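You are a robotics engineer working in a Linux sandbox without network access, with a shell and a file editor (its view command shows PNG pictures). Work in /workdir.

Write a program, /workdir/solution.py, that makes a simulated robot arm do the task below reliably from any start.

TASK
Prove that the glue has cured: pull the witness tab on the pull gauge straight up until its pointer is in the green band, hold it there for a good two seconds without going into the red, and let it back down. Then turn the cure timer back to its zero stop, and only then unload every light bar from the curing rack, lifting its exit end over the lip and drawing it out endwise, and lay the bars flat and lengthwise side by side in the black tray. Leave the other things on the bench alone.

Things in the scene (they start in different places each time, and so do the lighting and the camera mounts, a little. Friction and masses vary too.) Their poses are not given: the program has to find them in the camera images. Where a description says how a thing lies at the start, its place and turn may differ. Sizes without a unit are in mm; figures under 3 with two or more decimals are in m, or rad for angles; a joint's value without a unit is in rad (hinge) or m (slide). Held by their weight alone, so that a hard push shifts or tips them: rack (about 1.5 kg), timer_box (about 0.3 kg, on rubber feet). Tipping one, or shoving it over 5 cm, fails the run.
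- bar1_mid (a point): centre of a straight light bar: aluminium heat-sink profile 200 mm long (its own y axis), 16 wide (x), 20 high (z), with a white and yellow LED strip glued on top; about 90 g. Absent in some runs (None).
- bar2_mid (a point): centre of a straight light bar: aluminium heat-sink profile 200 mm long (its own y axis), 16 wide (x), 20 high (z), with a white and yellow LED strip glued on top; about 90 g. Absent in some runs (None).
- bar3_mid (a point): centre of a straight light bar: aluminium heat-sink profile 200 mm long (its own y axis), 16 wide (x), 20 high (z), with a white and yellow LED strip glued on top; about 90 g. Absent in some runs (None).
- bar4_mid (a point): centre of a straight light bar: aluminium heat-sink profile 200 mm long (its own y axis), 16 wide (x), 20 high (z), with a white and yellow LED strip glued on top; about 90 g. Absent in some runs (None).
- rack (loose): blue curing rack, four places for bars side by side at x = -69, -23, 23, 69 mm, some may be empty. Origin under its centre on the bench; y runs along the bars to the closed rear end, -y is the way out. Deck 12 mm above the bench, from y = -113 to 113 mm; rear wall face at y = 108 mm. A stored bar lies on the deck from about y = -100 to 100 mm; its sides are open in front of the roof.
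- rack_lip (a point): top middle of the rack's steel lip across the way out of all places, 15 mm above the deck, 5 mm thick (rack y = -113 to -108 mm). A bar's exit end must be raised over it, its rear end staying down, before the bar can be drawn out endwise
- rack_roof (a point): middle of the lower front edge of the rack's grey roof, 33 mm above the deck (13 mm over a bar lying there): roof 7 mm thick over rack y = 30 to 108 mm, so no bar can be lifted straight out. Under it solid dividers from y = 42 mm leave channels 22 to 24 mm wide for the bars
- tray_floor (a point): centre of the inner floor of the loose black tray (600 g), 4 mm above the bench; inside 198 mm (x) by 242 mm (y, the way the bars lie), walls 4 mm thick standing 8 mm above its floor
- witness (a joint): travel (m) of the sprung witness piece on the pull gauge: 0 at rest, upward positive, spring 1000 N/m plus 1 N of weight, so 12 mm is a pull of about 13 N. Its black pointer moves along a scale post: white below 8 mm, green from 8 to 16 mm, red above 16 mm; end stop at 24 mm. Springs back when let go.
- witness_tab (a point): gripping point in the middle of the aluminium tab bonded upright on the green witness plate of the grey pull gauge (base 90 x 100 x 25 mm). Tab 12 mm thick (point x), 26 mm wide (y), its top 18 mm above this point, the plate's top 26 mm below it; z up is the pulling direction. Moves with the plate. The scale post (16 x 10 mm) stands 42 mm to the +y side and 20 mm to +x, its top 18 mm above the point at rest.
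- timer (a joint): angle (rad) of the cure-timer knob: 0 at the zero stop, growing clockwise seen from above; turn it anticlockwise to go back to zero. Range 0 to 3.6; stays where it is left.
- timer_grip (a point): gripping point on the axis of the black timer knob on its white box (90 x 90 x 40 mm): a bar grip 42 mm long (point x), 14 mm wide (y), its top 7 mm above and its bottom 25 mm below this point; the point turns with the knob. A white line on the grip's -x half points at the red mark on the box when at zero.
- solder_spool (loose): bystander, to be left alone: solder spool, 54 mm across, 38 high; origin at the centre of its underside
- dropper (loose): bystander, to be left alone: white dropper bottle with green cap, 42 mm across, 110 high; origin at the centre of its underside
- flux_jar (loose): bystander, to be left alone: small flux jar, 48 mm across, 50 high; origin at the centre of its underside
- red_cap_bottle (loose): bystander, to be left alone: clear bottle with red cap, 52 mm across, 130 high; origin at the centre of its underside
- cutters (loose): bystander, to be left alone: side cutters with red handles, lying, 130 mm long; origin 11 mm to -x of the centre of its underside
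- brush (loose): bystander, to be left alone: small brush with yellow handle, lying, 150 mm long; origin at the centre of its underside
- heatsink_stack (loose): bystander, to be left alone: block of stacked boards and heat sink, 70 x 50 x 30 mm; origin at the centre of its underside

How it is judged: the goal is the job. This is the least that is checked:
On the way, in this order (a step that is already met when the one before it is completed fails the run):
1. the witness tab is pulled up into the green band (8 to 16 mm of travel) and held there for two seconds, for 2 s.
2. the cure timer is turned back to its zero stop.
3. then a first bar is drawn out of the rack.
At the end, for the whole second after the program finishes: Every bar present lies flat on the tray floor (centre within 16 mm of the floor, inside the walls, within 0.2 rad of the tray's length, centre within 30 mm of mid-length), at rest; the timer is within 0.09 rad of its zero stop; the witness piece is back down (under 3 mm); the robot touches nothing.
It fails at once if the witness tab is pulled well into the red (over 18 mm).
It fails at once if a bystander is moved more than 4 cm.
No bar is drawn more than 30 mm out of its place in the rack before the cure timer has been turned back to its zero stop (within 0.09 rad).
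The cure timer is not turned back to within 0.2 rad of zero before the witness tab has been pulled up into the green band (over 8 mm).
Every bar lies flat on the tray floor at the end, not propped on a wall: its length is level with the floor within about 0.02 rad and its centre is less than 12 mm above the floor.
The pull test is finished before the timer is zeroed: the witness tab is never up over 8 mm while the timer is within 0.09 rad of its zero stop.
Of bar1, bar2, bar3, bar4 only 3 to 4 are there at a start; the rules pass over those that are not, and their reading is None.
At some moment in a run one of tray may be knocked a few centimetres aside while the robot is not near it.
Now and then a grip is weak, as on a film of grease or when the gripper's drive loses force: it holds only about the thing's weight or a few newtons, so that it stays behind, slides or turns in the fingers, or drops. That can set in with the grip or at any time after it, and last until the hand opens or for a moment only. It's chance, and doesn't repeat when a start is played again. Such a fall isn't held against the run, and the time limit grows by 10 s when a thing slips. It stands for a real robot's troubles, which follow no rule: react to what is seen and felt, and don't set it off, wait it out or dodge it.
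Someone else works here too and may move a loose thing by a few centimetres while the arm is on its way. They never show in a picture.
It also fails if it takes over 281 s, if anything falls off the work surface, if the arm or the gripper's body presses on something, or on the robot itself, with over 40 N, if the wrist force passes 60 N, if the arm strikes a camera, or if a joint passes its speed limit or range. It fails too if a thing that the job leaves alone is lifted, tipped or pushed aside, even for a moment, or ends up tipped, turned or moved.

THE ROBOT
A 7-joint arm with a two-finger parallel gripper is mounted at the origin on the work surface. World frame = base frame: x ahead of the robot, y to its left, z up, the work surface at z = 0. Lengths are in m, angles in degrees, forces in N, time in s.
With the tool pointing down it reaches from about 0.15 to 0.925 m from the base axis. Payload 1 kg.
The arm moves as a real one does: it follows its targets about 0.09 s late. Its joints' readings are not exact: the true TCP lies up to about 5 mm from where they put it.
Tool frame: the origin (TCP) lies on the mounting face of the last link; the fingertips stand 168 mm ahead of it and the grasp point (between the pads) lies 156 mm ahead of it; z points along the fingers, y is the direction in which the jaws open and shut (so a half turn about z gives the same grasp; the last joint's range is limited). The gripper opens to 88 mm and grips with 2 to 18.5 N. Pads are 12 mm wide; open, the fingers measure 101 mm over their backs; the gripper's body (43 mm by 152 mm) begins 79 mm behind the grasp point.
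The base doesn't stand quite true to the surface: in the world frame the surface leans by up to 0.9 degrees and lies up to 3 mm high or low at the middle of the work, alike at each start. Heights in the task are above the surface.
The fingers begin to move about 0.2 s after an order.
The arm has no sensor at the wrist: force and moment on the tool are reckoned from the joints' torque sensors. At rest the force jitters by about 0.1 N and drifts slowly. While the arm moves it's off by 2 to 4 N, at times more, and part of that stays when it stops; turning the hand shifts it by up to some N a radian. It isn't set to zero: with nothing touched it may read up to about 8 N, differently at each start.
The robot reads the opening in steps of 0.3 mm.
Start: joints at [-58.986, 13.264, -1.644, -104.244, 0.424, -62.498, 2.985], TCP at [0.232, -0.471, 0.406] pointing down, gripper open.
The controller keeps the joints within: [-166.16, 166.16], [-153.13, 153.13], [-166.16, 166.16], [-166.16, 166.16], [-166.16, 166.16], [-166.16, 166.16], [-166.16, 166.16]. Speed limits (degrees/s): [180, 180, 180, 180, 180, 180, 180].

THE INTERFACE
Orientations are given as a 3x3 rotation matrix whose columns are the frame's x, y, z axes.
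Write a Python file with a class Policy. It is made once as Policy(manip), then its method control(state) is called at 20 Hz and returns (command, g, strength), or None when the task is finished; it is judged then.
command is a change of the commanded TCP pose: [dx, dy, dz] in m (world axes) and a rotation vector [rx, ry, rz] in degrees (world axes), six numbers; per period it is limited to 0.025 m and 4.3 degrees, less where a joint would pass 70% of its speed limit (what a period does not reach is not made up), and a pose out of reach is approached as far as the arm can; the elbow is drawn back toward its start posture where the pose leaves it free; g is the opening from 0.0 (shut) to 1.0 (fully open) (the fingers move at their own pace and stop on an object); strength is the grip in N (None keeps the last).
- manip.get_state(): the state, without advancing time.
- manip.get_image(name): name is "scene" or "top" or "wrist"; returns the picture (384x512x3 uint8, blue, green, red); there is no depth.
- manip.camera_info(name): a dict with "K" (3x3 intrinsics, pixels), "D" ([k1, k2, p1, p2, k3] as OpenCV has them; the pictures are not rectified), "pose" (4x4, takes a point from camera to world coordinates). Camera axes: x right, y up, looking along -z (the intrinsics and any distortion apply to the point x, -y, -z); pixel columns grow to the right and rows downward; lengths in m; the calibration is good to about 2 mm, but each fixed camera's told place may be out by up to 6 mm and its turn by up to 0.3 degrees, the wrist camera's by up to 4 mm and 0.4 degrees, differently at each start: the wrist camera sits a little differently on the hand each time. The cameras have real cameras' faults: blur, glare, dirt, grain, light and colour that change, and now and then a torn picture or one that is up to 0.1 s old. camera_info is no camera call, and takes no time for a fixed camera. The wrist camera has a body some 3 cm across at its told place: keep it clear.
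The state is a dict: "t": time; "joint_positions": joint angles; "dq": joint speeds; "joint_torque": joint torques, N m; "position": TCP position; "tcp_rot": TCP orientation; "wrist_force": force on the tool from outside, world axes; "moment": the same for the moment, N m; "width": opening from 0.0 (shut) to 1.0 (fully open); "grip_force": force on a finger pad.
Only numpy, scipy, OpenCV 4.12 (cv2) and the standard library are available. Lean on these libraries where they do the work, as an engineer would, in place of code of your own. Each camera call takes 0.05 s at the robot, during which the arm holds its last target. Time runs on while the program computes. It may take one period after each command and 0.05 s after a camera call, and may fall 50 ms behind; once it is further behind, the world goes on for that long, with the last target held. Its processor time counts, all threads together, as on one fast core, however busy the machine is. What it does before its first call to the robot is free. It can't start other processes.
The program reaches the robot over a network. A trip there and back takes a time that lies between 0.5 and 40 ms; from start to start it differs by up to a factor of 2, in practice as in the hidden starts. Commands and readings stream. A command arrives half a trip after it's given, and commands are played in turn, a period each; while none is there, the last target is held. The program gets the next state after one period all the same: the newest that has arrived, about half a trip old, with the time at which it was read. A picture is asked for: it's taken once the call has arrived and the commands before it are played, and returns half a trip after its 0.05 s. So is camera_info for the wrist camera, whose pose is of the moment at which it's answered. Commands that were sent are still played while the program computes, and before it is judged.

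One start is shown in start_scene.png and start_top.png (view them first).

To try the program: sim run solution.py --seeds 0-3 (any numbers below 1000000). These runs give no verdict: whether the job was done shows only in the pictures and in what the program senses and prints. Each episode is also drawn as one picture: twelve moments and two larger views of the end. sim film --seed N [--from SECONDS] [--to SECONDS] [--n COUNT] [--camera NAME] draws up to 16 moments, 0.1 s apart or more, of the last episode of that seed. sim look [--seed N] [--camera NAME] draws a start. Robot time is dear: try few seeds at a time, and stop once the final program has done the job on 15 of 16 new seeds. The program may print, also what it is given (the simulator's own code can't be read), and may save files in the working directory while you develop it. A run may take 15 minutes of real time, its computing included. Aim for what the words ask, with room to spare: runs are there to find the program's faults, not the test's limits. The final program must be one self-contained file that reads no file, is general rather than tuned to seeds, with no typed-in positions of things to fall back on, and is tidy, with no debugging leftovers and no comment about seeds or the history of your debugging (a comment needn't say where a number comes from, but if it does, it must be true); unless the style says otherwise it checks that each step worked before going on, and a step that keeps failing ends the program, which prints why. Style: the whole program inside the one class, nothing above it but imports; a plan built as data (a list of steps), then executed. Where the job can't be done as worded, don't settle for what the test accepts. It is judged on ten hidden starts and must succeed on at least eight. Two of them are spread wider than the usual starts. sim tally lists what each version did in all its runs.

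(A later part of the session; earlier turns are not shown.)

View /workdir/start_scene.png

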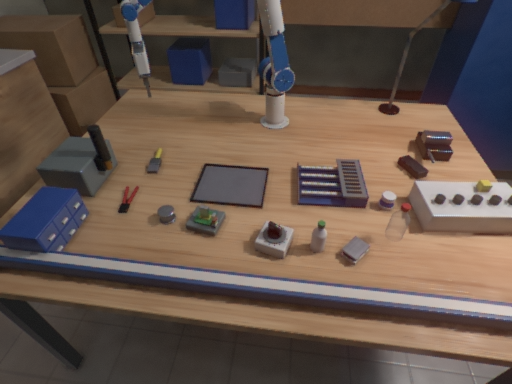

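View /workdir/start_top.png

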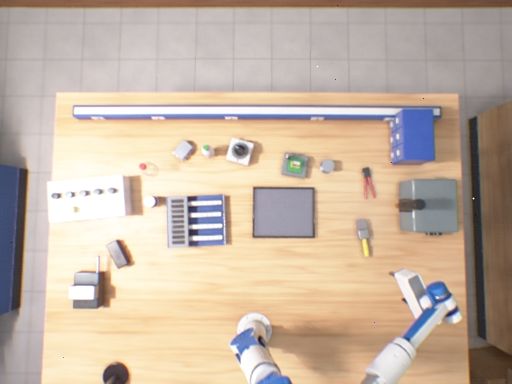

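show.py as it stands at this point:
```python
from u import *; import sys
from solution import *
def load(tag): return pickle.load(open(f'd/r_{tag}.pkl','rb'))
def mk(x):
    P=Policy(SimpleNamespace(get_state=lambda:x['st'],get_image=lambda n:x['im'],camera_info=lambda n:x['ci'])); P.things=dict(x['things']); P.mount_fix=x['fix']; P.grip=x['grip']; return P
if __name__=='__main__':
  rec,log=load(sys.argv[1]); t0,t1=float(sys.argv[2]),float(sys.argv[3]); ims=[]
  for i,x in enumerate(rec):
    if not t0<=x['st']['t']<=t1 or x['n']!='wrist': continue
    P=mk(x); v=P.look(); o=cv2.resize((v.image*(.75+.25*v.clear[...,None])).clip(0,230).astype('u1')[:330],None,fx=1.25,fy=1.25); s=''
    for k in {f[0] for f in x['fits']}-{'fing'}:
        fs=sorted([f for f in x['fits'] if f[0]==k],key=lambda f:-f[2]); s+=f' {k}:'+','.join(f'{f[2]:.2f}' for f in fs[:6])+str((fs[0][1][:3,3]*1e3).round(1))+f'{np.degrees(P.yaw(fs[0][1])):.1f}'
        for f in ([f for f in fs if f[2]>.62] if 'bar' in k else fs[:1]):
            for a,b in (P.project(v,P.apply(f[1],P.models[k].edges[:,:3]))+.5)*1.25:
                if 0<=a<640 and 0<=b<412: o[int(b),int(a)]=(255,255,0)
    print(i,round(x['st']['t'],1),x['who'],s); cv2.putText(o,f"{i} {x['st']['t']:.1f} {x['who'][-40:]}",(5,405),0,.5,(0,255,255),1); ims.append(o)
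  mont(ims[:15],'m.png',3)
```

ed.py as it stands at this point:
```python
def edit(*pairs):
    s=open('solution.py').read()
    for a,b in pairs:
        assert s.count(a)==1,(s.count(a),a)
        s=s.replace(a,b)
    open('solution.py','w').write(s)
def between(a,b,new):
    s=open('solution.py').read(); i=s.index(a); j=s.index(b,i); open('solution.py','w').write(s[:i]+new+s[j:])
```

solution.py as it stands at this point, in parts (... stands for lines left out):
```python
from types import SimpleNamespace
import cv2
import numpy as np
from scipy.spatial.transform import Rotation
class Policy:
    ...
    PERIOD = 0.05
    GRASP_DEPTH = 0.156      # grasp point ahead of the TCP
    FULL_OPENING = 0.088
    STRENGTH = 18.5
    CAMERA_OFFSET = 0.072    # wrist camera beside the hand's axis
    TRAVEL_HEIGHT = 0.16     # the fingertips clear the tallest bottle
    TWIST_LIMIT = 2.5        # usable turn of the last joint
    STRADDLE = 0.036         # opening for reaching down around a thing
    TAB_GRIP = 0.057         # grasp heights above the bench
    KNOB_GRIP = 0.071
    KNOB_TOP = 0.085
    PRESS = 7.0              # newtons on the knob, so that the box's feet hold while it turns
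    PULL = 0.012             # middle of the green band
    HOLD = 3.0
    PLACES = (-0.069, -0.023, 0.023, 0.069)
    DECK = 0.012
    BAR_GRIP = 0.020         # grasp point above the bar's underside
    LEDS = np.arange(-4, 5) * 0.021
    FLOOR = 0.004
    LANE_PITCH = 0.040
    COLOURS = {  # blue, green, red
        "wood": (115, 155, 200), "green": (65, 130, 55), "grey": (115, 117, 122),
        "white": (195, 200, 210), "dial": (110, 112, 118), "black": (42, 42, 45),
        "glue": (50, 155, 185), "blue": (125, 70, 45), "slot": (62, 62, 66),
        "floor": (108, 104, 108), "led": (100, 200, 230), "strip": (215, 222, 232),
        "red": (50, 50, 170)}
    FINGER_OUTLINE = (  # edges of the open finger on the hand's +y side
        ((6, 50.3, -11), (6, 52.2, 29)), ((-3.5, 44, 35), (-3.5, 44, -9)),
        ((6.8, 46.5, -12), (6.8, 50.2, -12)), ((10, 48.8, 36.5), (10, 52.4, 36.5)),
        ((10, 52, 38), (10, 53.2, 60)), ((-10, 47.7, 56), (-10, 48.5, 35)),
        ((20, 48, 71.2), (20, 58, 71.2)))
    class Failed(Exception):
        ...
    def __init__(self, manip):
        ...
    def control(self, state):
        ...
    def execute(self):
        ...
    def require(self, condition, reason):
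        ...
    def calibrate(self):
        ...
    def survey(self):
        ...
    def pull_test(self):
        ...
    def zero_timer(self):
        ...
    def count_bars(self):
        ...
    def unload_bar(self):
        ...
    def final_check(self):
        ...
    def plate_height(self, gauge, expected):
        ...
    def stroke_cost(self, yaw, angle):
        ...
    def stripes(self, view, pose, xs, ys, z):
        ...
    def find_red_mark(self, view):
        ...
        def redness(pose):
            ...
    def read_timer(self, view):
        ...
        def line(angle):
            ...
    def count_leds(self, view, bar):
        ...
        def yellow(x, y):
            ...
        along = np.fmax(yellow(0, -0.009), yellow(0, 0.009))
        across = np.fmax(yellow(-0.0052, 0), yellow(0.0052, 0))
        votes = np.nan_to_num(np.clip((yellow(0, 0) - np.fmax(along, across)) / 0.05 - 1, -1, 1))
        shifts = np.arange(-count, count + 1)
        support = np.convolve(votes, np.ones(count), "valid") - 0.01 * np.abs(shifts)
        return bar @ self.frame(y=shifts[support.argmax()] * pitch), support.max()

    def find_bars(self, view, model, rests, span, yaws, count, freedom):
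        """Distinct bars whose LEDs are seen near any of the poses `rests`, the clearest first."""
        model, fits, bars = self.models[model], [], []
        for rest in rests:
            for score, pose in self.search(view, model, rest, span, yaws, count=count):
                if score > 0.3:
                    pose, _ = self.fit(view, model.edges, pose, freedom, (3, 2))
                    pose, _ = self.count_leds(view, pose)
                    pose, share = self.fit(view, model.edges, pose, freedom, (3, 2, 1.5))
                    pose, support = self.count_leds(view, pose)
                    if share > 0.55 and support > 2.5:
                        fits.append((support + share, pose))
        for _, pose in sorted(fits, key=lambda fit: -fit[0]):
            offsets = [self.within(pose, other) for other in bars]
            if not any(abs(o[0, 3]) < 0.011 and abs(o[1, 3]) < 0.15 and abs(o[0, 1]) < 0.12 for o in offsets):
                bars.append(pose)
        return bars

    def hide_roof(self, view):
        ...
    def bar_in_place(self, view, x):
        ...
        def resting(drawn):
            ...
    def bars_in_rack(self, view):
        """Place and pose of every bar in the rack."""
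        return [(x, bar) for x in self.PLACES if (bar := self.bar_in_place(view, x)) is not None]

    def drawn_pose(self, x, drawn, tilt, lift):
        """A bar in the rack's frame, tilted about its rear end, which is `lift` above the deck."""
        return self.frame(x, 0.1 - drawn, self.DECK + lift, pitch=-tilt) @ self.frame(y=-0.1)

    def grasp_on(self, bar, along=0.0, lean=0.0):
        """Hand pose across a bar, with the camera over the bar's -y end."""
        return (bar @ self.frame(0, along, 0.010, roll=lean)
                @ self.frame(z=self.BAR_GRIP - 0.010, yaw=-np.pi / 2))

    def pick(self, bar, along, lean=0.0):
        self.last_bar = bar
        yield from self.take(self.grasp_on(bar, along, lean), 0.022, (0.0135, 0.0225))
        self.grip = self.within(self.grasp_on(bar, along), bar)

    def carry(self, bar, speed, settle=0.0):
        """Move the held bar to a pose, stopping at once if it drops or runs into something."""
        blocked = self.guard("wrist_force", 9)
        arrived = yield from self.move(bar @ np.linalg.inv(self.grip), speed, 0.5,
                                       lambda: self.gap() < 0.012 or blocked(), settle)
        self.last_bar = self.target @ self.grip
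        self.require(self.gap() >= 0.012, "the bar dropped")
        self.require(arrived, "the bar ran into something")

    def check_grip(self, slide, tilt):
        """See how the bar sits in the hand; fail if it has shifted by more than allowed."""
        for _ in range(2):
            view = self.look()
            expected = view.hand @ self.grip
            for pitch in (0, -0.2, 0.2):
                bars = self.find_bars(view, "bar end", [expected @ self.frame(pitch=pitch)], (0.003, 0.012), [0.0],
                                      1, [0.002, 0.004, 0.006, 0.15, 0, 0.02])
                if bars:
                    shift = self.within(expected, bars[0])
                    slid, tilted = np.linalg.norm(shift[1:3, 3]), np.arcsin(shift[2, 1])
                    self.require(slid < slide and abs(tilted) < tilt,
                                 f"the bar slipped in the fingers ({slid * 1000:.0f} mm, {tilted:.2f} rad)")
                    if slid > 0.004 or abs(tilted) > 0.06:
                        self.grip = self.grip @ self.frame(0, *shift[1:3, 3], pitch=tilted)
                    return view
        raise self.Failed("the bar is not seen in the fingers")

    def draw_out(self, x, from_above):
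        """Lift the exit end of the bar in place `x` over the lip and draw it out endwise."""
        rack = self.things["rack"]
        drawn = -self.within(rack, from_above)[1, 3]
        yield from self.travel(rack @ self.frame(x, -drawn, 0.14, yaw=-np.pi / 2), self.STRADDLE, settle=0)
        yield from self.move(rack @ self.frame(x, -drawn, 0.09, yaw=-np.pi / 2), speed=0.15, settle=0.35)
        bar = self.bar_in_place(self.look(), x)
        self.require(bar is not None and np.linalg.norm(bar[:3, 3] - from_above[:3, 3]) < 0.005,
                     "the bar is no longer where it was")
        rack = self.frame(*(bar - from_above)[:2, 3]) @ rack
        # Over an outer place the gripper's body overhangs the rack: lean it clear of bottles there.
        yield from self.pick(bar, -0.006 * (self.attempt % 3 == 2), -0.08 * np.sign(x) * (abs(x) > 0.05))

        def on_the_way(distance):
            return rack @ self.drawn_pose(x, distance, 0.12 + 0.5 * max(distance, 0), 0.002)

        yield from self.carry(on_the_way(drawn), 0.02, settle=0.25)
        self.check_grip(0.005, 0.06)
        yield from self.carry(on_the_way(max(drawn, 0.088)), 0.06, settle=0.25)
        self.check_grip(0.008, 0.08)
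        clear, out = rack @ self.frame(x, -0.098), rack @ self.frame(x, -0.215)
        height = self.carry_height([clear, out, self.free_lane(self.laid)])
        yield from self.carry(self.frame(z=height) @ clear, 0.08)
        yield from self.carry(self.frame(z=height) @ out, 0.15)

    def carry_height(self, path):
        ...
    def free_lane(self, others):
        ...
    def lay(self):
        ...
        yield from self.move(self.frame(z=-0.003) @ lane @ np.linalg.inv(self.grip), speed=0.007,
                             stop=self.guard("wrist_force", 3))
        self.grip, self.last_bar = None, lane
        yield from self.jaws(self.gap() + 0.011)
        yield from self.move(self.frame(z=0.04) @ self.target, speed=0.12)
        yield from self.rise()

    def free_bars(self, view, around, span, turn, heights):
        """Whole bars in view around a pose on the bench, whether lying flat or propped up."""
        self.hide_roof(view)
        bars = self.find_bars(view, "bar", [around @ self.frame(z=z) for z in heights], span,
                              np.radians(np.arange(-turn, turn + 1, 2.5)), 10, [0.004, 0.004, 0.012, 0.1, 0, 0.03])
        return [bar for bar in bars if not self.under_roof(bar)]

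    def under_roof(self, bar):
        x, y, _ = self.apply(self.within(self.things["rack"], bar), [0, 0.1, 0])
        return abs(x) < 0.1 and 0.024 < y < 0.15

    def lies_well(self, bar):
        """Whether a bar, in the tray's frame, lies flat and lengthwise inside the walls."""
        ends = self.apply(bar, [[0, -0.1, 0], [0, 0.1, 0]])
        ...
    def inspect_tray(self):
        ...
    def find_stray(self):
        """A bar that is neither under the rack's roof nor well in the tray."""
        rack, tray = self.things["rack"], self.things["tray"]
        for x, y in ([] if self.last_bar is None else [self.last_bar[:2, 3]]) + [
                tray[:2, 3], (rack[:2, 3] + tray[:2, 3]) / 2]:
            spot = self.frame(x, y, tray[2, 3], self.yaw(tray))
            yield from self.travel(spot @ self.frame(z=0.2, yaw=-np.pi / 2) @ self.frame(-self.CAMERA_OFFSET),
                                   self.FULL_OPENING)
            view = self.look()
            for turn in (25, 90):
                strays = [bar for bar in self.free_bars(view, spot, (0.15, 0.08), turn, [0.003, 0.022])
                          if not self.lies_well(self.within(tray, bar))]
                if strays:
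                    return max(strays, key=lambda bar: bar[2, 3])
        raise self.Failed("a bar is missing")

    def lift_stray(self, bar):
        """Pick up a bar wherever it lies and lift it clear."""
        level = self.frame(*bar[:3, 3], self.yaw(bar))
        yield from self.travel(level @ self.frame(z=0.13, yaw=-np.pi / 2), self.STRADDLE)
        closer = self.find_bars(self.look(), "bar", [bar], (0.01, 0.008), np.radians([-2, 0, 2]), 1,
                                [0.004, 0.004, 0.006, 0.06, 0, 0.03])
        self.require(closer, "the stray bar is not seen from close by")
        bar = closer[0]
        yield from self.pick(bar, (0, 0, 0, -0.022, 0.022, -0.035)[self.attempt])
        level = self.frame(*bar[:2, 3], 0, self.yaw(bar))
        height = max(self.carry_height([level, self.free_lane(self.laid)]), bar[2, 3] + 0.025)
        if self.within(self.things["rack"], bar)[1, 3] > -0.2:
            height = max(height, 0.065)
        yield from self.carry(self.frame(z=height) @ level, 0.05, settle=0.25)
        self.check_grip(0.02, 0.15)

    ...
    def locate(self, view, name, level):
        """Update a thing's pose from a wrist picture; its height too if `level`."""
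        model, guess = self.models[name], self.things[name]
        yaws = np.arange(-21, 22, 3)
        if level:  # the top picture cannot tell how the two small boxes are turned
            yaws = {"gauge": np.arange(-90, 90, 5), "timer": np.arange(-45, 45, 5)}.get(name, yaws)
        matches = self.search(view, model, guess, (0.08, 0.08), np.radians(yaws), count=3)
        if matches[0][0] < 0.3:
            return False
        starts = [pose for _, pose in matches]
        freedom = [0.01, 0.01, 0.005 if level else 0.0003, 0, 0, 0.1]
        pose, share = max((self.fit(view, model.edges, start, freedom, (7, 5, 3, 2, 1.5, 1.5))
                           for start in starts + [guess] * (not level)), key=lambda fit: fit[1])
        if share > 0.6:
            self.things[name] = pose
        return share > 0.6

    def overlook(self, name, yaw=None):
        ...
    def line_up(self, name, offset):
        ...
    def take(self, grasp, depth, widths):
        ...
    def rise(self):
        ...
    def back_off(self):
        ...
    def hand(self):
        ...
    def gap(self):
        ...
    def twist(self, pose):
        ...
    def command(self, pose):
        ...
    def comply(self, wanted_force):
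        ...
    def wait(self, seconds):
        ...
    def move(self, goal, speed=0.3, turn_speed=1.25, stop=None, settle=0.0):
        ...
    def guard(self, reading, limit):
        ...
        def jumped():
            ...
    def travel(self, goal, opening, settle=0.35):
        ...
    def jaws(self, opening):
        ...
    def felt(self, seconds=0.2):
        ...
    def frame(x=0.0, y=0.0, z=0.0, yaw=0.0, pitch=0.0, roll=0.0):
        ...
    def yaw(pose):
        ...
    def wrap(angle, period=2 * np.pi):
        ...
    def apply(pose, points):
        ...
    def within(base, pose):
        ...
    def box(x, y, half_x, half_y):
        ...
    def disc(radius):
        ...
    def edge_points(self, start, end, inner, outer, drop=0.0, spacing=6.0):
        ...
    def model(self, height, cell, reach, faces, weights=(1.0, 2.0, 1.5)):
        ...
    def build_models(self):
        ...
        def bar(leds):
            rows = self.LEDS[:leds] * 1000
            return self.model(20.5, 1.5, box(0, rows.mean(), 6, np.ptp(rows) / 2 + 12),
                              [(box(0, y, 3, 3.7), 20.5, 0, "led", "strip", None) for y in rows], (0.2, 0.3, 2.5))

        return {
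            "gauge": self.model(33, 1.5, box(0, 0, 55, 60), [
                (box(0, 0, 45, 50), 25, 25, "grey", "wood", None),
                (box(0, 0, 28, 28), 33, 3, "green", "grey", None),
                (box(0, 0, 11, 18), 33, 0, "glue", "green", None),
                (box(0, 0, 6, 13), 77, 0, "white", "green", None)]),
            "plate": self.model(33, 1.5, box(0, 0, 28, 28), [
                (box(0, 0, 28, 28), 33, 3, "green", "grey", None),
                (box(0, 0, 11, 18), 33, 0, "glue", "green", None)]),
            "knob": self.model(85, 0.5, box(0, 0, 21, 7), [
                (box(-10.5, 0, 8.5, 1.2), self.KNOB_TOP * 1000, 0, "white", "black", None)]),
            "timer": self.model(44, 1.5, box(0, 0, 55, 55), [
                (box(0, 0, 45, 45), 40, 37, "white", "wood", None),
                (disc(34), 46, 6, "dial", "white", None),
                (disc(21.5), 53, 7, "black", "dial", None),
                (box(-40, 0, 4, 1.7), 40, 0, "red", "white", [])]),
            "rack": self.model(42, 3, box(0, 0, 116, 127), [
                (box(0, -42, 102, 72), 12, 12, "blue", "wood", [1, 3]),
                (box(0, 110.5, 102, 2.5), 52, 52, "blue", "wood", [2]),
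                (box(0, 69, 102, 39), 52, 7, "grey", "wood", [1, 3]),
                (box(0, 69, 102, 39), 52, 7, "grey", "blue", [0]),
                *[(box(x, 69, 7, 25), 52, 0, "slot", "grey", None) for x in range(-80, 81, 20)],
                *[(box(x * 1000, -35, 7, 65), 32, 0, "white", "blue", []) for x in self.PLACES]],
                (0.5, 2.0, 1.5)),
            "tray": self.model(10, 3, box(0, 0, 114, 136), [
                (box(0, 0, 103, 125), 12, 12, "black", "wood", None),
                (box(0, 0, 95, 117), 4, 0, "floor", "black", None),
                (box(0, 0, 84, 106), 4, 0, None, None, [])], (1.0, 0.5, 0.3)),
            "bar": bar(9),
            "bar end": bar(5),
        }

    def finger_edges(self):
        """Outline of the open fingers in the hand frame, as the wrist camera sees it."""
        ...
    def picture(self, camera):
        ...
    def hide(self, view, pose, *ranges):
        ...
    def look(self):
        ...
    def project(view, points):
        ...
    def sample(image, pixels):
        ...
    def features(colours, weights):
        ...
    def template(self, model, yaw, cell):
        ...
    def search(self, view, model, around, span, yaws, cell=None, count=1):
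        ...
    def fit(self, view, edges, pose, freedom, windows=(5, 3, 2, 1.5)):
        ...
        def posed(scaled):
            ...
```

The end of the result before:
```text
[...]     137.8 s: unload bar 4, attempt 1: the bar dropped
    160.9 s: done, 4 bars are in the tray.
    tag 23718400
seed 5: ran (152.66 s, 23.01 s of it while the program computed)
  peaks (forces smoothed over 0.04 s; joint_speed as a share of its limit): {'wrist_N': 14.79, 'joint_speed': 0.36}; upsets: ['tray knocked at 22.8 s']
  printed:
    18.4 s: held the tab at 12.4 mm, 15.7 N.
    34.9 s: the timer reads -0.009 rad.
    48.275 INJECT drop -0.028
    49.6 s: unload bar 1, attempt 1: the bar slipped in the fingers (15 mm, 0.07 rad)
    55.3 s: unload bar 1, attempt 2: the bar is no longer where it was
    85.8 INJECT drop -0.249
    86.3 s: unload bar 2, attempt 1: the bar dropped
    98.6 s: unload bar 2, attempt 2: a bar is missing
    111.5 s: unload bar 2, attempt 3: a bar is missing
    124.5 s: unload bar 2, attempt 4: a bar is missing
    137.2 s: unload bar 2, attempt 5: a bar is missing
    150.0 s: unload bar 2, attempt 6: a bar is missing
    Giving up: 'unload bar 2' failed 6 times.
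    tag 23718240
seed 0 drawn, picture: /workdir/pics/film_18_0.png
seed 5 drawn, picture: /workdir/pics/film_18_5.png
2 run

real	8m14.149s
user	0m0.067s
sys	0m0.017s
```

```bash
cd /workdir; python3 show.py 23718240 49 95; cp m.png m1.png;  python3 show.py 23718400 76 160 >/dev/null; python3 - <<'E'
from show import *
rec,log=load('23718400'); mont([x['im'] for x in rec if 'find_stray' in x['who'] or 'final' in x['who']][:6],'m.png',3)
E
```

View /workdir/m1.png

View /workdir/m.png

```text
17 49.6 unload_bar/draw_out/check_grip/look  bar end:1.00,0.95[629.1 201.9  25.2]-2.0
18 52.8 unload_bar/overlook/look  bar end:1.00,1.00,1.00,1.00,1.00,1.00[540.8 283.3  14. ]-2.6 rack:0.94,0.71,0.71[563.7 280.7   2. ]-2.5
19 55.3 unload_bar/draw_out/look  bar end:1.00,1.00,1.00,1.00,1.00,0.85[631.9 271.   13.9]-2.0
20 57.5 unload_bar/overlook/look  bar end:1.00,1.00,1.00,1.00,1.00,1.00[540.4 282.2  13.7]-2.2 rack:0.96,0.94,0.68[563.8 279.3   1.7]-2.2
21 60.0 unload_bar/draw_out/look  bar end:1.00,1.00,1.00,1.00,0.95,0.85[631.9 271.   13.7]-2.0
22 63.4 unload_bar/draw_out/check_grip/look  bar end:1.00,0.95[628.1 203.4  30.6]-1.8
23 64.0 unload_bar/draw_out/check_grip/look  bar end:0.95,0.87[628.1 190.9  31.5]-1.8
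24 68.4 unload_bar/lay/check_grip/look  bar end:1.00,0.92[ 603.6 -240.9  101.2]-2.7 tray:0.94,0.88,0.87,0.55[ 541.5 -247.8   -0.1]-3.2
25 74.1 unload_bar/inspect_tray/overlook/look  bar:1.00,1.00,1.00,1.00,0.90,0.89[ 603.4 -250.8    4.2]-2.8 tray:0.95,0.53,0.50[ 542.9 -240.5    0.4]-3.0
26 76.7 unload_bar/overlook/look  bar end:1.00,1.00,1.00,1.00,0.05,0.05[540.6 282.6  13.7]-2.3 rack:0.96,0.67,0.40[563.7 280.5   1.7]-2.4
27 78.5 unload_bar/draw_out/look  bar end:1.00,1.00[585.7 276.8  13.8]-2.6
28 82.3 unload_bar/draw_out/check_grip/look  bar end:1.00,1.00[586.1 278.5  28.6]-2.3
29 84.1 unload_bar/draw_out/check_grip/look  bar end:1.00,0.95[582.7 192.3  32.6]-2.3
30 89.2 unload_bar/overlook/look  bar end:1.00,1.00,0.38,0.06,0.05,0.05[540.7 283.   14.1]-2.3 rack:0.96,0.64,0.44[564.  280.7   2.1]-2.3
31 91.9 unload_bar/inspect_tray/overlook/look  bar:1.00,1.00,1.00,1.00,0.93,0.89[ 603.9 -249.8    4.2]-3.1 tray:0.98,0.70,0.52[ 543.2 -239.4    0.4]-2.9
32 93.7 unload_bar/find_stray/look
```

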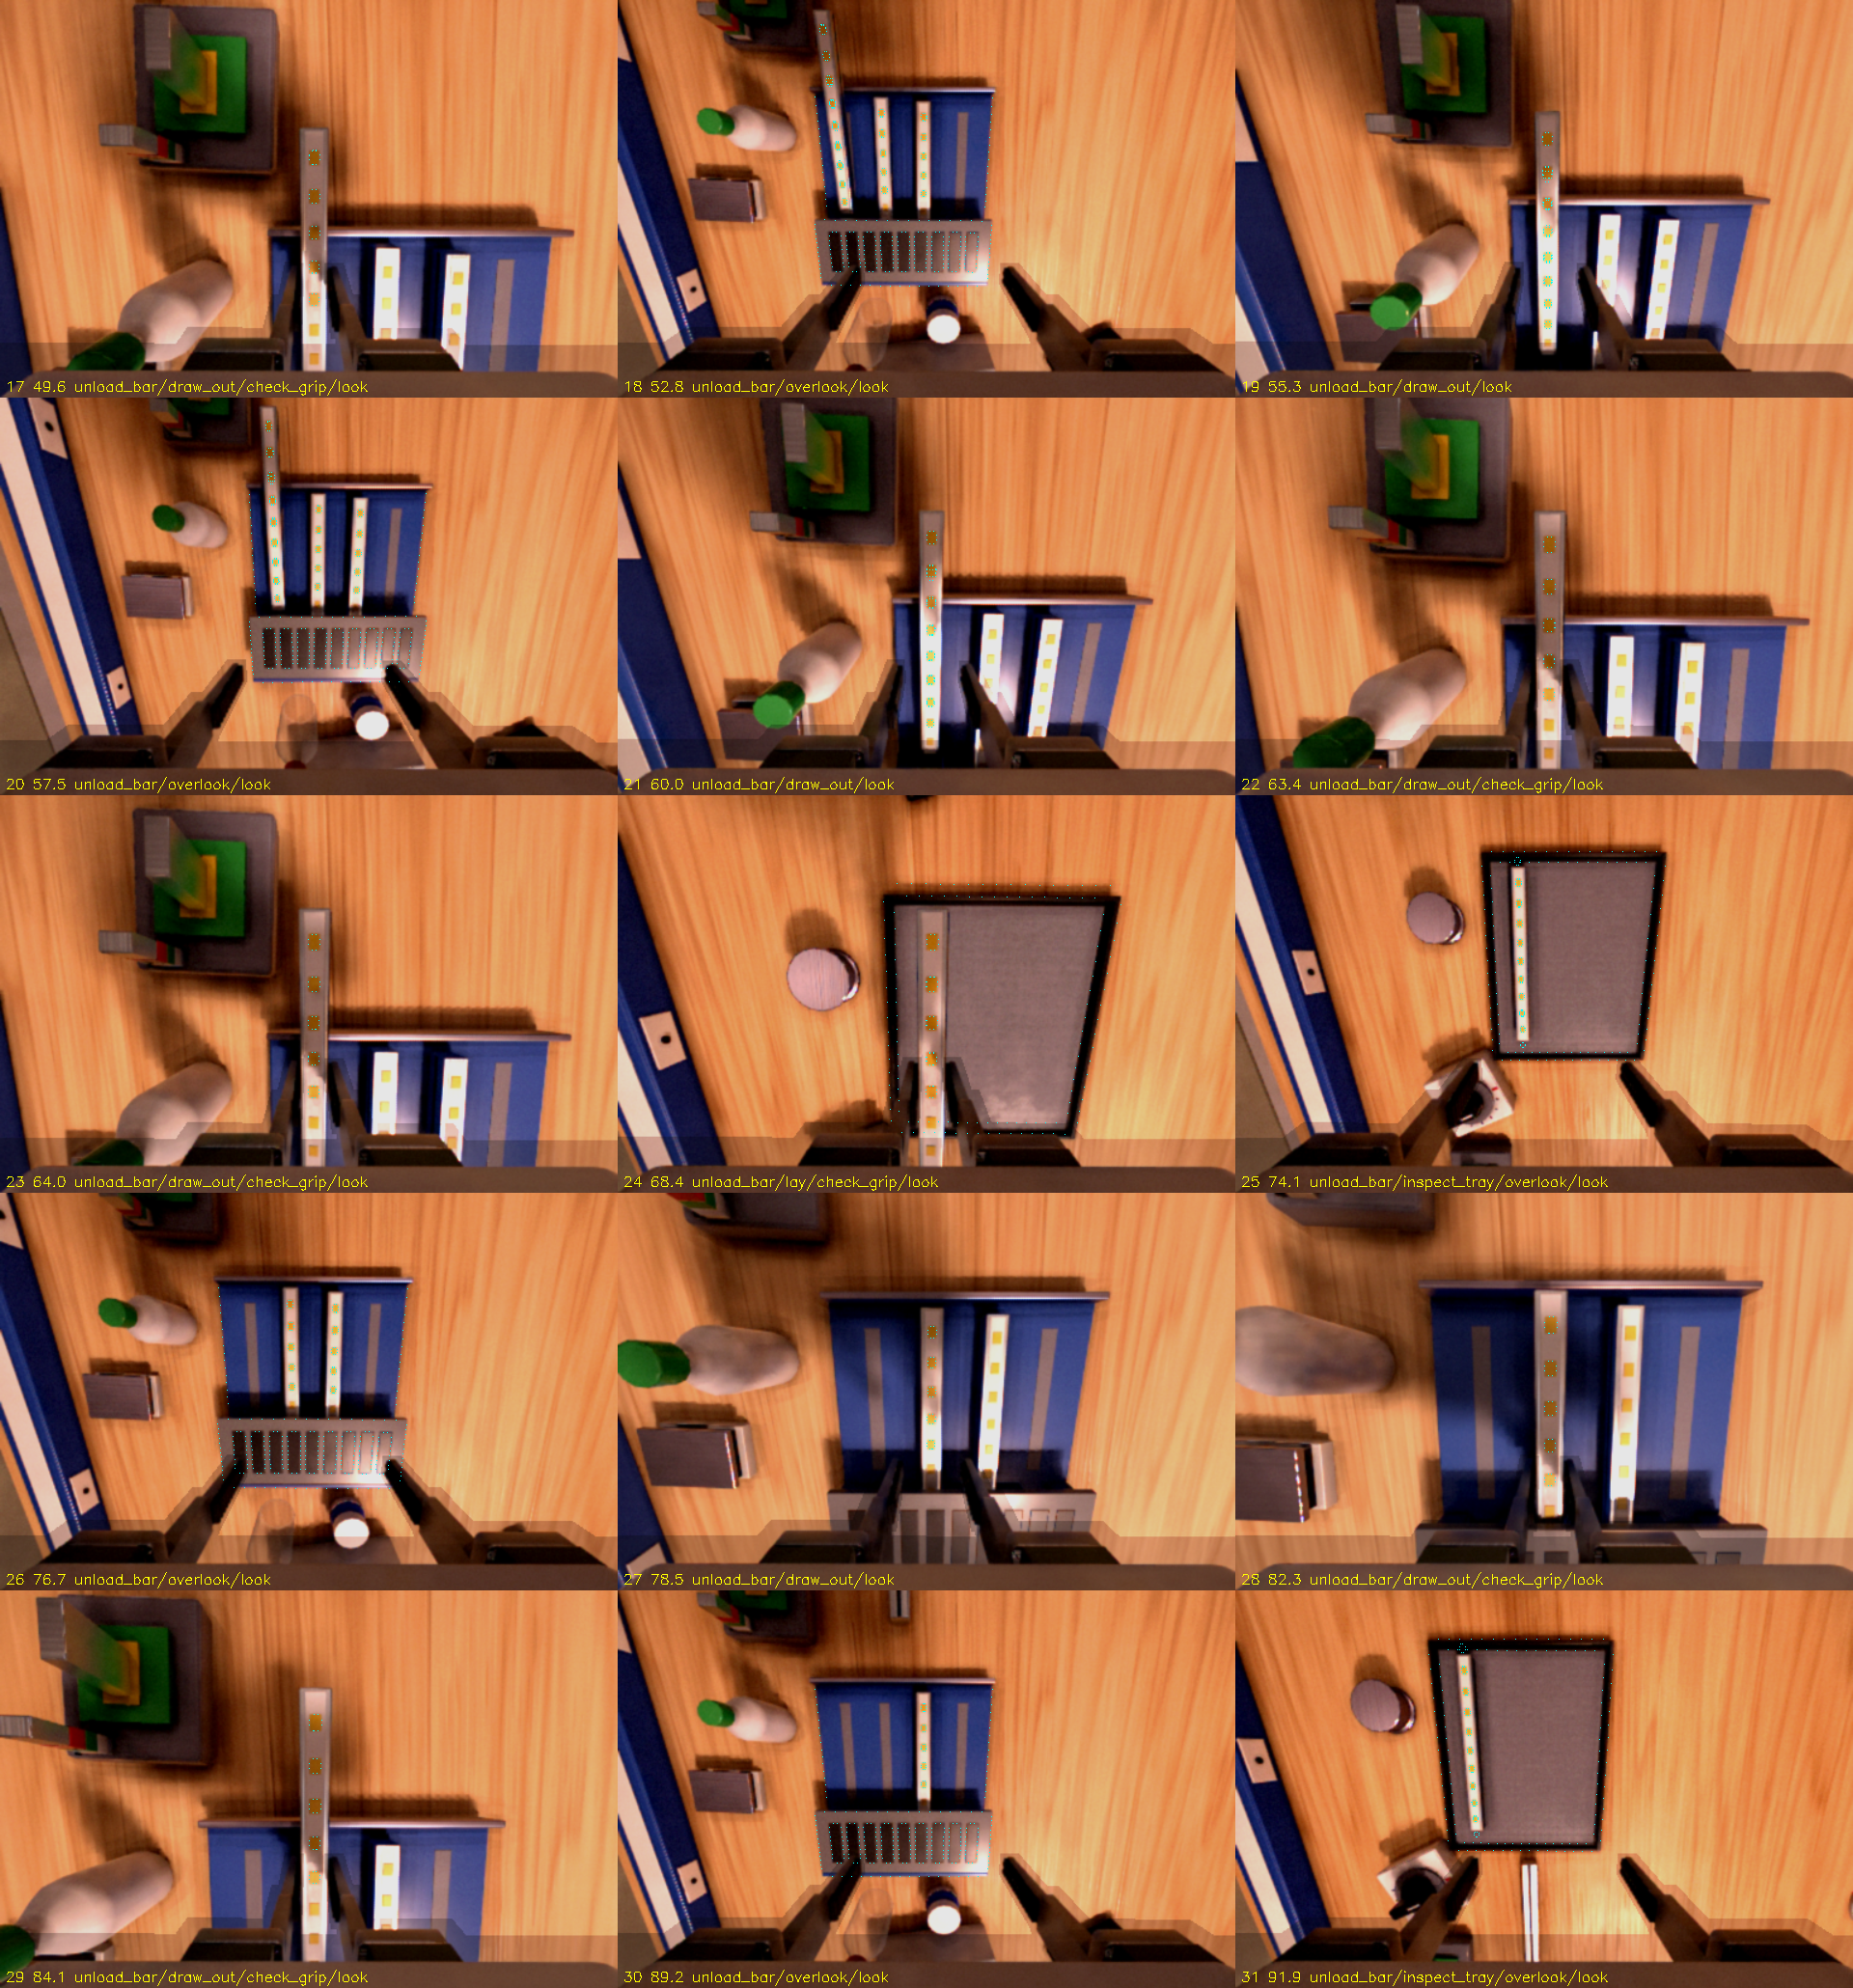

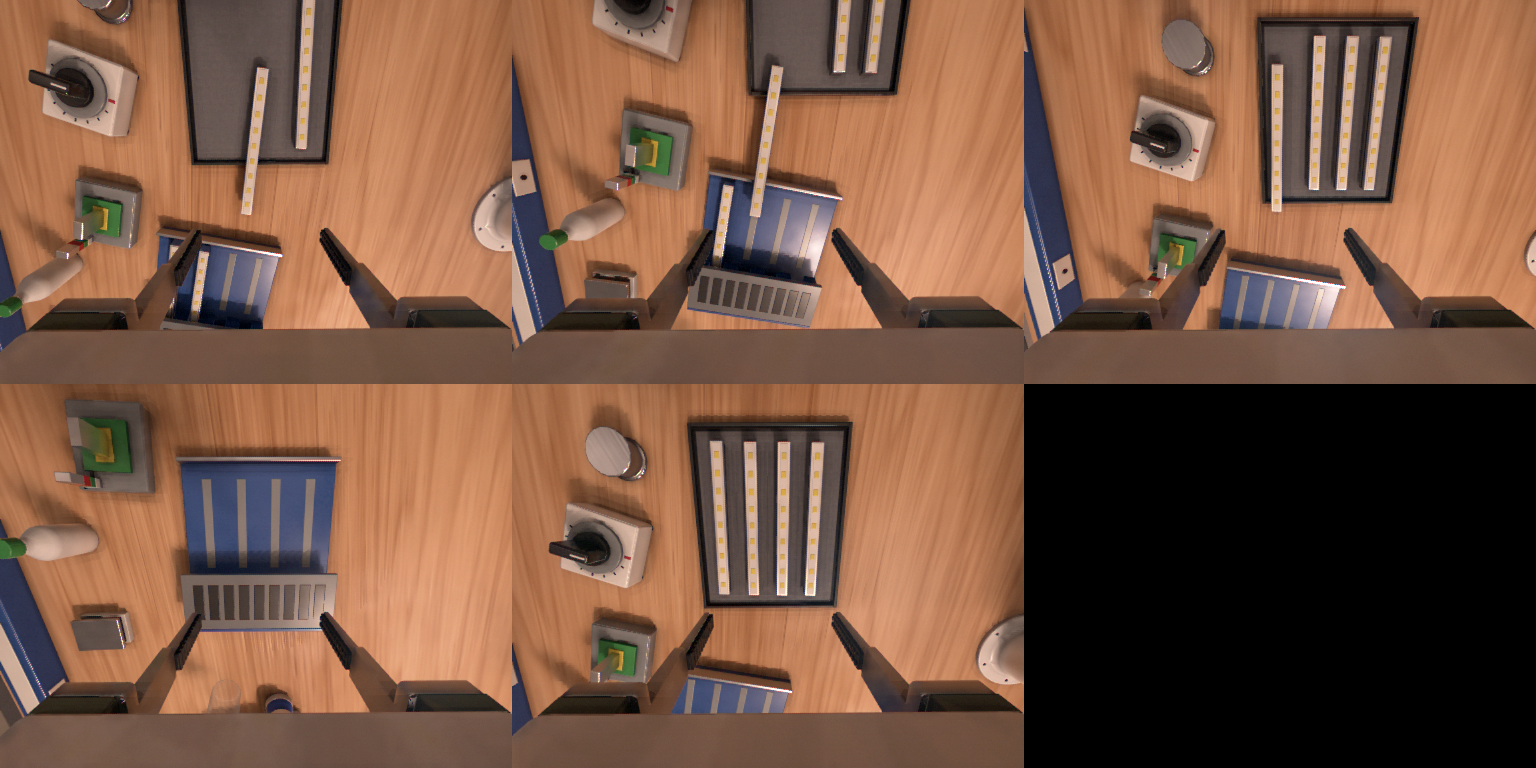

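```bash
cd /workdir; python3 - <<'E'
from show import *
rec,log=load('23718240'); x=rec[32]; P=mk(x); v=P.look()
o=cv2.resize(x['im'][:300,100:400],None,fx=3,fy=3,interpolation=2)
c=v.pose[:2,3]; print(c)
b=grid(ortho(x['im'],dict(x['ci'],pose=v.pose),c,0,.018,.135,.0003),.135,.0003)
cv2.imwrite('m.png',np.hstack([o,b[:900,:900]]))
E
sim film --seed 5 --from 85.8 --to 87.3 --n 12 --camera wrist
```

View /workdir/m.png

```text
[ 0.5768 -0.0139]
picture: /workdir/pics/part_0_5.png
```

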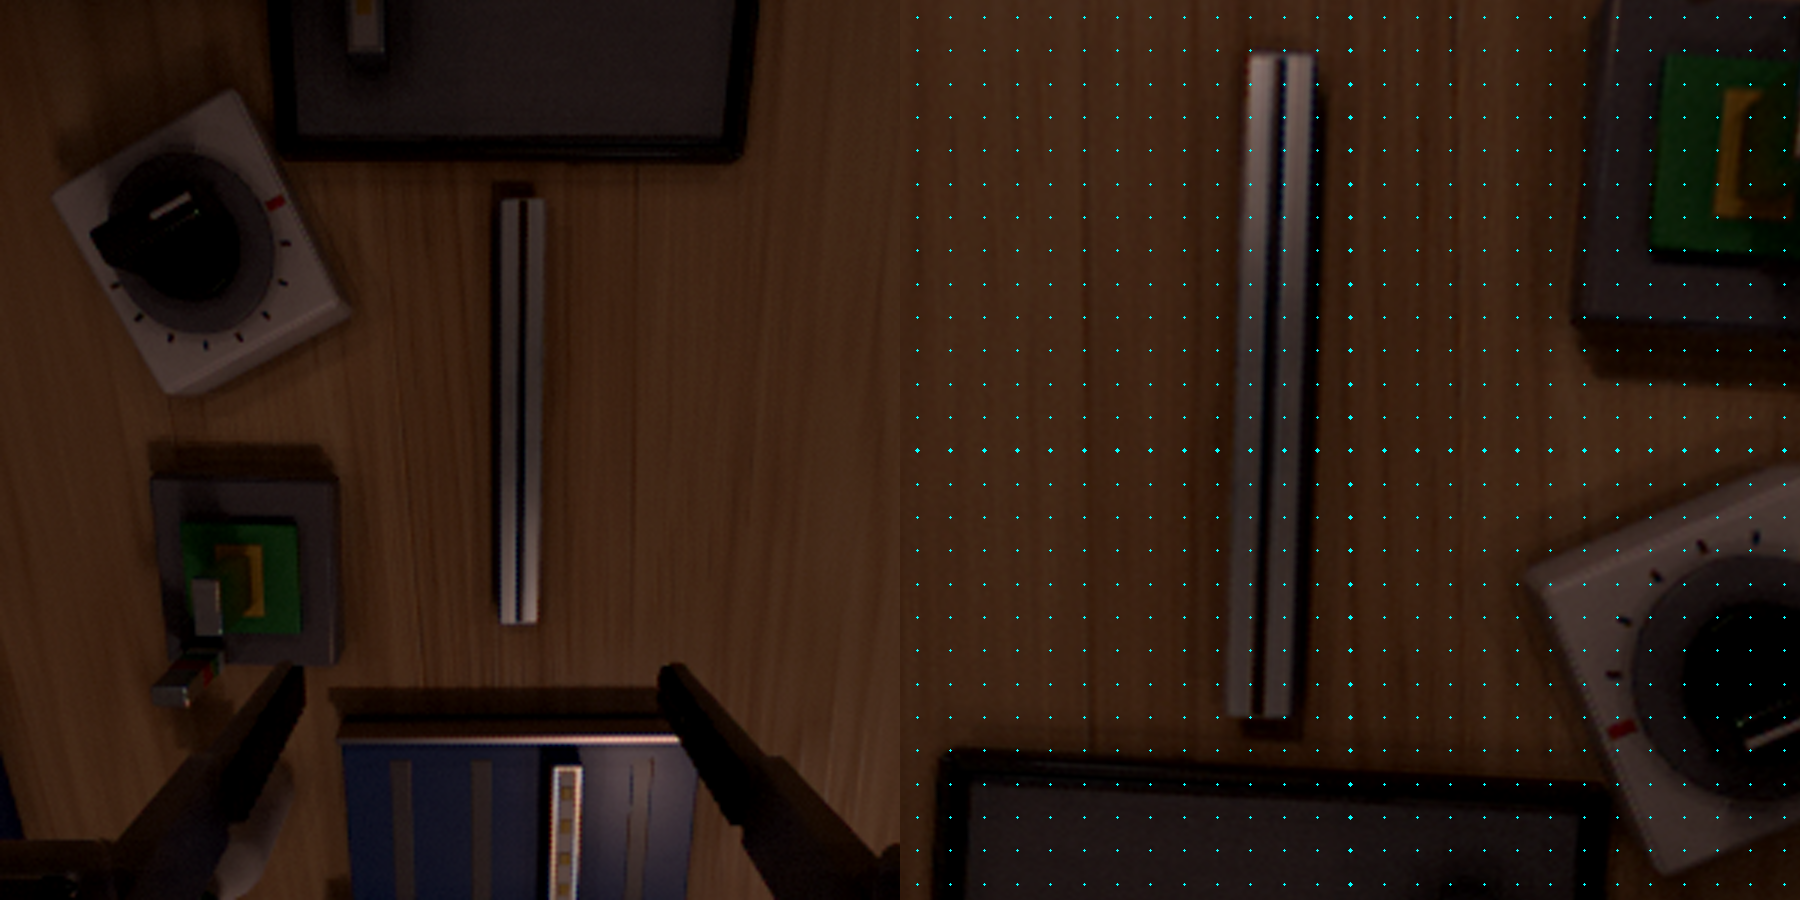

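```bash
cd /workdir; python3 - <<'E'
from ed import *
edit(('''            "bar end": bar(5),
''','''            "bar end": bar(5),
            "bar side": self.model(16, 1.5, box(0, 0, 9, 109), [
                (box(0, 0, 10, 100), 16, 0, "white", "floor", None),
                (box(0, 0, 1.5, 100), 16, 0, "black", "white", [1, 3])], (1.0, 0.5, 0.5)),
'''),
('''        starts = [pose for _, pose in matches]
''',''),
('''        pose, share = max((self.fit(view, model.edges, start, freedom, (7, 5, 3, 2, 1.5, 1.5))
                           for start in starts + [guess] * (not level)), key=lambda fit: fit[1])
''','''        _, pose, share = max(((score, *self.fit(view, model.edges, start, freedom, (5, 4, 3, 2, 1.5, 1.5)))
                              for score, start in matches), key=lambda fit: fit[0] + fit[2])
'''),
('''        for _ in range(2):
            view = self.look()
            expected''','''        if self.gap() > 0.0185:  # held on its side, with no LEDs to go by
            return self.look()
        for _ in range(2):
            view = self.look()
            expected'''),
)
between('    def find_bars','        for _, pose in sorted(fits','''    def find_bars(self, view, name, rests, span, yaws, count, freedom):
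        """Distinct bars that are seen near any of the poses `rests`, the clearest first."""
        model, fits, bars = self.models[name], [], []
        for rest in rests:
            for score, pose in self.search(view, model, rest, span, yaws, count=count):
                if name == "bar side" and score > 0.55:
                    pose, share = self.fit(view, model.edges, pose, np.multiply(freedom, [1, 1, 1, 0, 0, 1]))
                    if share > 0.6 and self.shows_groove(view, pose):
                        fits.append((score + share, pose))
                elif name != "bar side" and score > 0.3:
                    pose, _ = self.fit(view, model.edges, pose, freedom, (3, 2))
                    pose, _ = self.count_leds(view, pose)
                    pose, share = self.fit(view, model.edges, pose, freedom, (3, 2, 1.5))
                    pose, support = self.count_leds(view, pose)
                    if share > 0.55 and support > 2.5:
                        fits.append((support + share, pose))
''')
edit(('''    def find_bars(''','''    def shows_groove(self, view, bar):
        """Whether a narrow dark line runs the whole length of a bar, as it does on its side."""
        ys = np.linspace(-0.092, 0.092, 12)
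        left, groove, right = (self.stripes(view, bar, xs, ys, 0.016)[:, 0] + 10
                               for xs in ([-0.007, -0.004], [0.0], [0.004, 0.007]))
        return np.sum(np.minimum(left, right) > 1.3 * groove) >= 11

    def find_bars('''))
between('    def free_bars','    def under_roof','''    def free_bars(self, view, around, span, turn, heights):
        """Whole bars in view around a pose on the bench: upright or on their side, flat or propped up."""
        self.hide_roof(view)
        rests, yaws = [around @ self.frame(z=z) for z in heights], np.radians(np.arange(-turn, turn + 1, 2))
        return [bar for name in ("bar", "bar side")
                for bar in self.find_bars(view, name, rests, span, yaws, 10, [0.004, 0.004, 0.012, 0.1, 0, 0.03])
                if not self.under_roof(bar)]

''')
between('        closer = self.find_bars','        level = self.frame(*bar[:2, 3], 0','''        view = self.look()
        closer = [pose for name in ("bar", "bar side")
                  for pose in self.find_bars(view, name, [bar], (0.01, 0.008), np.radians([-2, 0, 2]), 1,
                                             [0.004, 0.004, 0.006, 0.06, 0, 0.03])]
        self.require(closer, "the stray bar is not seen from close by")
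        bar = closer[0]
        yield from self.pick(bar, self.BAR_GRIP - 0.003, (0, 0, 0, -0.022, 0.022, -0.035)[self.attempt])
''')
between('    def grasp_on','    def carry(','''    def pick(self, bar, height, along, lean=0.0):
        """Grip across a bar, with the camera over its -y end and the hand leaning sideways by `lean`."""
        def grasp(roll):
            return bar @ self.frame(0, along, 0.010, roll=roll) @ self.frame(z=height - 0.010, yaw=-np.pi / 2)

        self.last_bar = bar
        yield from self.take(grasp(lean), 0.022, (0.0135, 0.0225))
        self.grip = self.within(grasp(0.0), bar)

''')
edit(("self.pick(bar, -0.006 * (self.attempt % 3 == 2), -0.08","self.pick(bar, self.BAR_GRIP, -0.006 * (self.attempt % 3 == 2), -0.08"),
("for turn in (25, 90)","for turn in (24, 90)"))
E
cat > t_s.py <<'E'
from show import *
from multiprocessing import Pool
cv2.setNumThreads(1)
def f(a):
    t,i,x=a; P=mk(x); v=P.look(); w=x['who']; T=P.things['tray']; o=''
    if 'lay/' in w:
        P.hide(v, v.hand @ P.grip, (-10, 10), (-103, 30), (0, 21)); ok=P.locate(v,'tray',False); return f"{t} {i} lay {ok} {((P.things['tray']-T)[:3,3]*1e3).round(1)}"
    spot=P.frame(*v.pose[:2,3],0,P.yaw(T)); P.hide_roof(v)
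    b=P.find_bars(v,'bar side',[spot@P.frame(z=.003)],(.15,.08),np.radians(np.arange(-24,25,2) if i%3 else np.arange(-90,91,2)),10,[0.004, 0.004, 0.012, 0.1, 0, 0.03])
    return f"{t} {i} {w[-22:]} {[(k[:3,3]*1e3).round(1) for k in b]}"
A=[]
for t in ['23718240','23718400','23204564','23204858']:
    rec,_=load(t); A+=[(t,i,x) for i,x in enumerate(rec) if any(k in x['who'] for k in('find_stray','inspect','lay/'))]
with Pool(4) as p:
    for r in p.imap(f,A): print(r)
E
python3 t_s.py
```

```text
23718240 24 lay True [-1.  -1.6 -0.1]
23718240 25 ect_tray/overlook/look []
23718240 31 ect_tray/overlook/look []
23718240 32 ad_bar/find_stray/look [array([552.7,   5.4,   1.5]), array([565. ,   3.8,   4.9])]
23718240 33 ad_bar/find_stray/look []
23718240 34 ad_bar/find_stray/look [array([553.1,   5.7,   1.6]), array([564.6,   2.7,  10.1])]
23718240 36 ect_tray/overlook/look []
23718240 37 ad_bar/find_stray/look [array([552.7,   5. ,   2.1]), array([564.9,   3.7,   4.4])]
23718240 38 ad_bar/find_stray/look []
23718240 39 ad_bar/find_stray/look [array([553. ,   5.8,   1.4]), array([564.9,   5.2,   1.1])]
23718240 41 ect_tray/overlook/look []
23718240 42 ad_bar/find_stray/look [array([552.7,   5.4,   1.8]), array([565.6,  -3.4,  22.3])]
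23718240 43 ad_bar/find_stray/look []
23718240 44 ad_bar/find_stray/look [array([553. ,   5.7,   1.4]), array([564.8,   5.2,   0.5])]
23718240 46 ect_tray/overlook/look []
23718240 47 ad_bar/find_stray/look [array([552.7,   4.9,   2.2]), array([564.8,   4.3,   3.1])]
23718240 48 ad_bar/find_stray/look []
23718240 49 ad_bar/find_stray/look [array([553. ,   5.8,   1.7]), array([564.9,   5.1,   0.6])]
23718240 51 ect_tray/overlook/look []
23718240 52 ad_bar/find_stray/look [array([552.7,   5.4,   1.8]), array([564.9,   4.1,   4.7])]
23718240 53 ad_bar/find_stray/look []
23718240 54 ad_bar/find_stray/look [array([553. ,   5.6,   1.5]), array([564.7,   3.3,   7.5])]
23718400 21 lay True [ 14.7 -49.3  -0.2]
23718400 22 lay True [-0.8  0.  -0.2]
23718400 23 ect_tray/overlook/look []
23718400 29 ect_tray/overlook/look []
23718400 30 ad_bar/find_stray/look []
23718400 33 lay True [-2.   0.5 -0.5]
23718400 34 ect_tray/overlook/look []
23718400 40 ect_tray/overlook/look []
23718400 41 ad_bar/find_stray/look []
23718400 44 lay True [-1.6 -0.1 -0.5]
23718400 45 ect_tray/overlook/look []
23718400 51 ect_tray/overlook/look []
23718400 52 ad_bar/find_stray/look []
23718400 55 lay True [-1.  -1.6 -0.3]
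23718400 56 ect_tray/overlook/look []
23718400 58 ect_tray/overlook/look []
23204564 18 lay True [-1.6  1.2 -0.4]
23204564 19 ect_tray/overlook/look []
23204564 24 lay True [-1.2  0.4 -0.3]
23204564 25 ect_tray/overlook/look []
23204564 30 lay True [ 2.1 -0.   0. ]
23204564 31 ect_tray/overlook/look []
23204564 36 lay True [-0.6 -1.7 -0.2]
23204564 37 ect_tray/overlook/look []
23204564 39 ect_tray/overlook/look []
23204858 18 lay True [-0.5 -1.8 -0.2]
23204858 19 ect_tray/overlook/look []
23204858 24 lay True [-1.2  0.3 -0.3]
23204858 25 ect_tray/overlook/look [array([ 574.6, -224.7,   -7.1])]
```

```bash
cd /workdir; python3 - <<'E'
from ed import *
edit(('''        return np.sum(np.minimum(left, right) > 1.3 * groove) >= 11
''','''        return np.sum(np.minimum(left, right) > 1.3 * groove) >= 11 and abs(np.median(np.log(left / right))) < 0.2
'''),
('''Whether a narrow dark line runs the whole length of a bar, as it does on its side."""''','''Whether a narrow dark line runs between equally bright flanks, as along a bar's side."""'''),
("model, fits, bars = self.models[name], [], []","model, fits = self.models[name], []"),
('''        for _, pose in sorted(fits, key=lambda fit: -fit[0]):
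''','''        return self.distinct(pose for _, pose in sorted(fits, key=lambda fit: -fit[0]))

    def distinct(self, poses):
        """The bar poses without those that repeat an earlier one."""
        bars = []
        for pose in poses:
'''),("abs(o[0, 3]) < 0.011","abs(o[0, 3]) < 0.013"),
('''        return [bar for name in ("bar", "bar side")
                for bar in self.find_bars(view, name, rests, span, yaws, 10, [0.004, 0.004, 0.012, 0.1, 0, 0.03])
                if not self.under_roof(bar)]
''','''        bars = [bar for name in ("bar", "bar side")
                for bar in self.find_bars(view, name, rests, span, yaws, 10, [0.004, 0.004, 0.012, 0.1, 0, 0.03])]
        return [bar for bar in self.distinct(bars) if not self.under_roof(bar)]
'''))
E
python3 t_s.py | grep array
cat > inj2.txt <<'E'

_P=Policy
class Policy(_P):
    todo=None; left=0
    def carry(s,bar,speed,settle=0.):
        if s.todo is None: s.todo={0:.5,1:.85,2:1.0}
        n=len(s.laid)
        if settle==.3 and n in s.todo:
            f=s.todo.pop(n); here=s.target@s.grip; p=bar.copy(); p[:3,3]=here[:3,3]*(1-f)+bar[:3,3]*f; p[2,3]=.05
            yield from super().carry(p@s.frame(yaw=(.5,-.15,.05)[n],roll=-.6),speed,.2)
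            print(s.state['t'],'INJECT rolled drop'); yield from s.jaws(.04); yield from s.jaws(0); s.require(False,'the bar dropped')
        yield from super().carry(bar,speed,settle)
E
python3 mkdev.py inj2.txt; time sim run dev.py --seeds 24,45
```

```text
23718240 32 ad_bar/find_stray/look [array([552.7,   5.4,   1.5])]
23718240 34 ad_bar/find_stray/look [array([553.1,   5.7,   1.6])]
23718240 37 ad_bar/find_stray/look [array([552.7,   5. ,   2.1])]
23718240 39 ad_bar/find_stray/look [array([553. ,   5.8,   1.4])]
23718240 42 ad_bar/find_stray/look [array([552.7,   5.4,   1.8])]
23718240 44 ad_bar/find_stray/look [array([553. ,   5.7,   1.4])]
23718240 47 ad_bar/find_stray/look [array([552.7,   4.9,   2.2])]
23718240 49 ad_bar/find_stray/look [array([553. ,   5.8,   1.7])]
23718240 52 ad_bar/find_stray/look [array([552.7,   5.4,   1.8])]
23718240 54 ad_bar/find_stray/look [array([553. ,   5.6,   1.5])]
seed 24: ran (113.19 s, 7.88 s of it while the program computed)
  peaks (forces smoothed over 0.04 s; joint_speed as a share of its limit): {'wrist_N': 19.75, 'joint_speed': 0.69}; upsets: ['tray was moved 35 mm at 2.8 s', 'tray knocked at 44.7 s']
  printed:
    18.3 s: held the tab at 11.7 mm, 15.9 N.
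    36.8 s: the timer reads -0.009 rad.
    54.1917 INJECT rolled drop
    55.5 s: unload bar 1, attempt 1: the bar dropped
    67.2 s: unload bar 1, attempt 2: the fingers landed on something
    77.9 s: unload bar 1, attempt 3: the fingers landed on something
    88.6 s: unload bar 1, attempt 4: the fingers landed on something
    100.4 s: unload bar 1, attempt 5: the fingers closed to 0.5 mm
    111.1 s: unload bar 1, attempt 6: the fingers landed on something
    Giving up: 'unload bar 1' failed 6 times.
    tag 24357728
seed 45: ran (119.97 s, 8.69 s of it while the program computed)
  peaks (forces smoothed over 0.04 s; joint_speed as a share of its limit): {'wrist_N': 21.9, 'joint_speed': 0.69}; upsets: ['tray knocked at 37.2 s']
  printed:
    17.7 s: held the tab at 11.7 mm, 16.3 N.
    47.1 s: the timer reads 0.000 rad.
    64.3083 INJECT rolled drop
    65.6 s: unload bar 1, attempt 1: the bar dropped
    75.7 s: unload bar 1, attempt 2: the fingers landed on something
    86.1 s: unload bar 1, attempt 3: the fingers landed on something
    96.4 s: unload bar 1, attempt 4: the fingers landed on something
    107.1 s: unload bar 1, attempt 5: the fingers landed on something
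    118.0 s: unload bar 1, attempt 6: the fingers landed on something
    Giving up: 'unload bar 1' failed 6 times.
    tag 24357661
seed 24 drawn, picture: /workdir/pics/film_20_24.png
seed 45 drawn, picture: /workdir/pics/film_20_45.png
2 run

real	5m42.722s
user	0m0.080s
sys	0m0.024s
```

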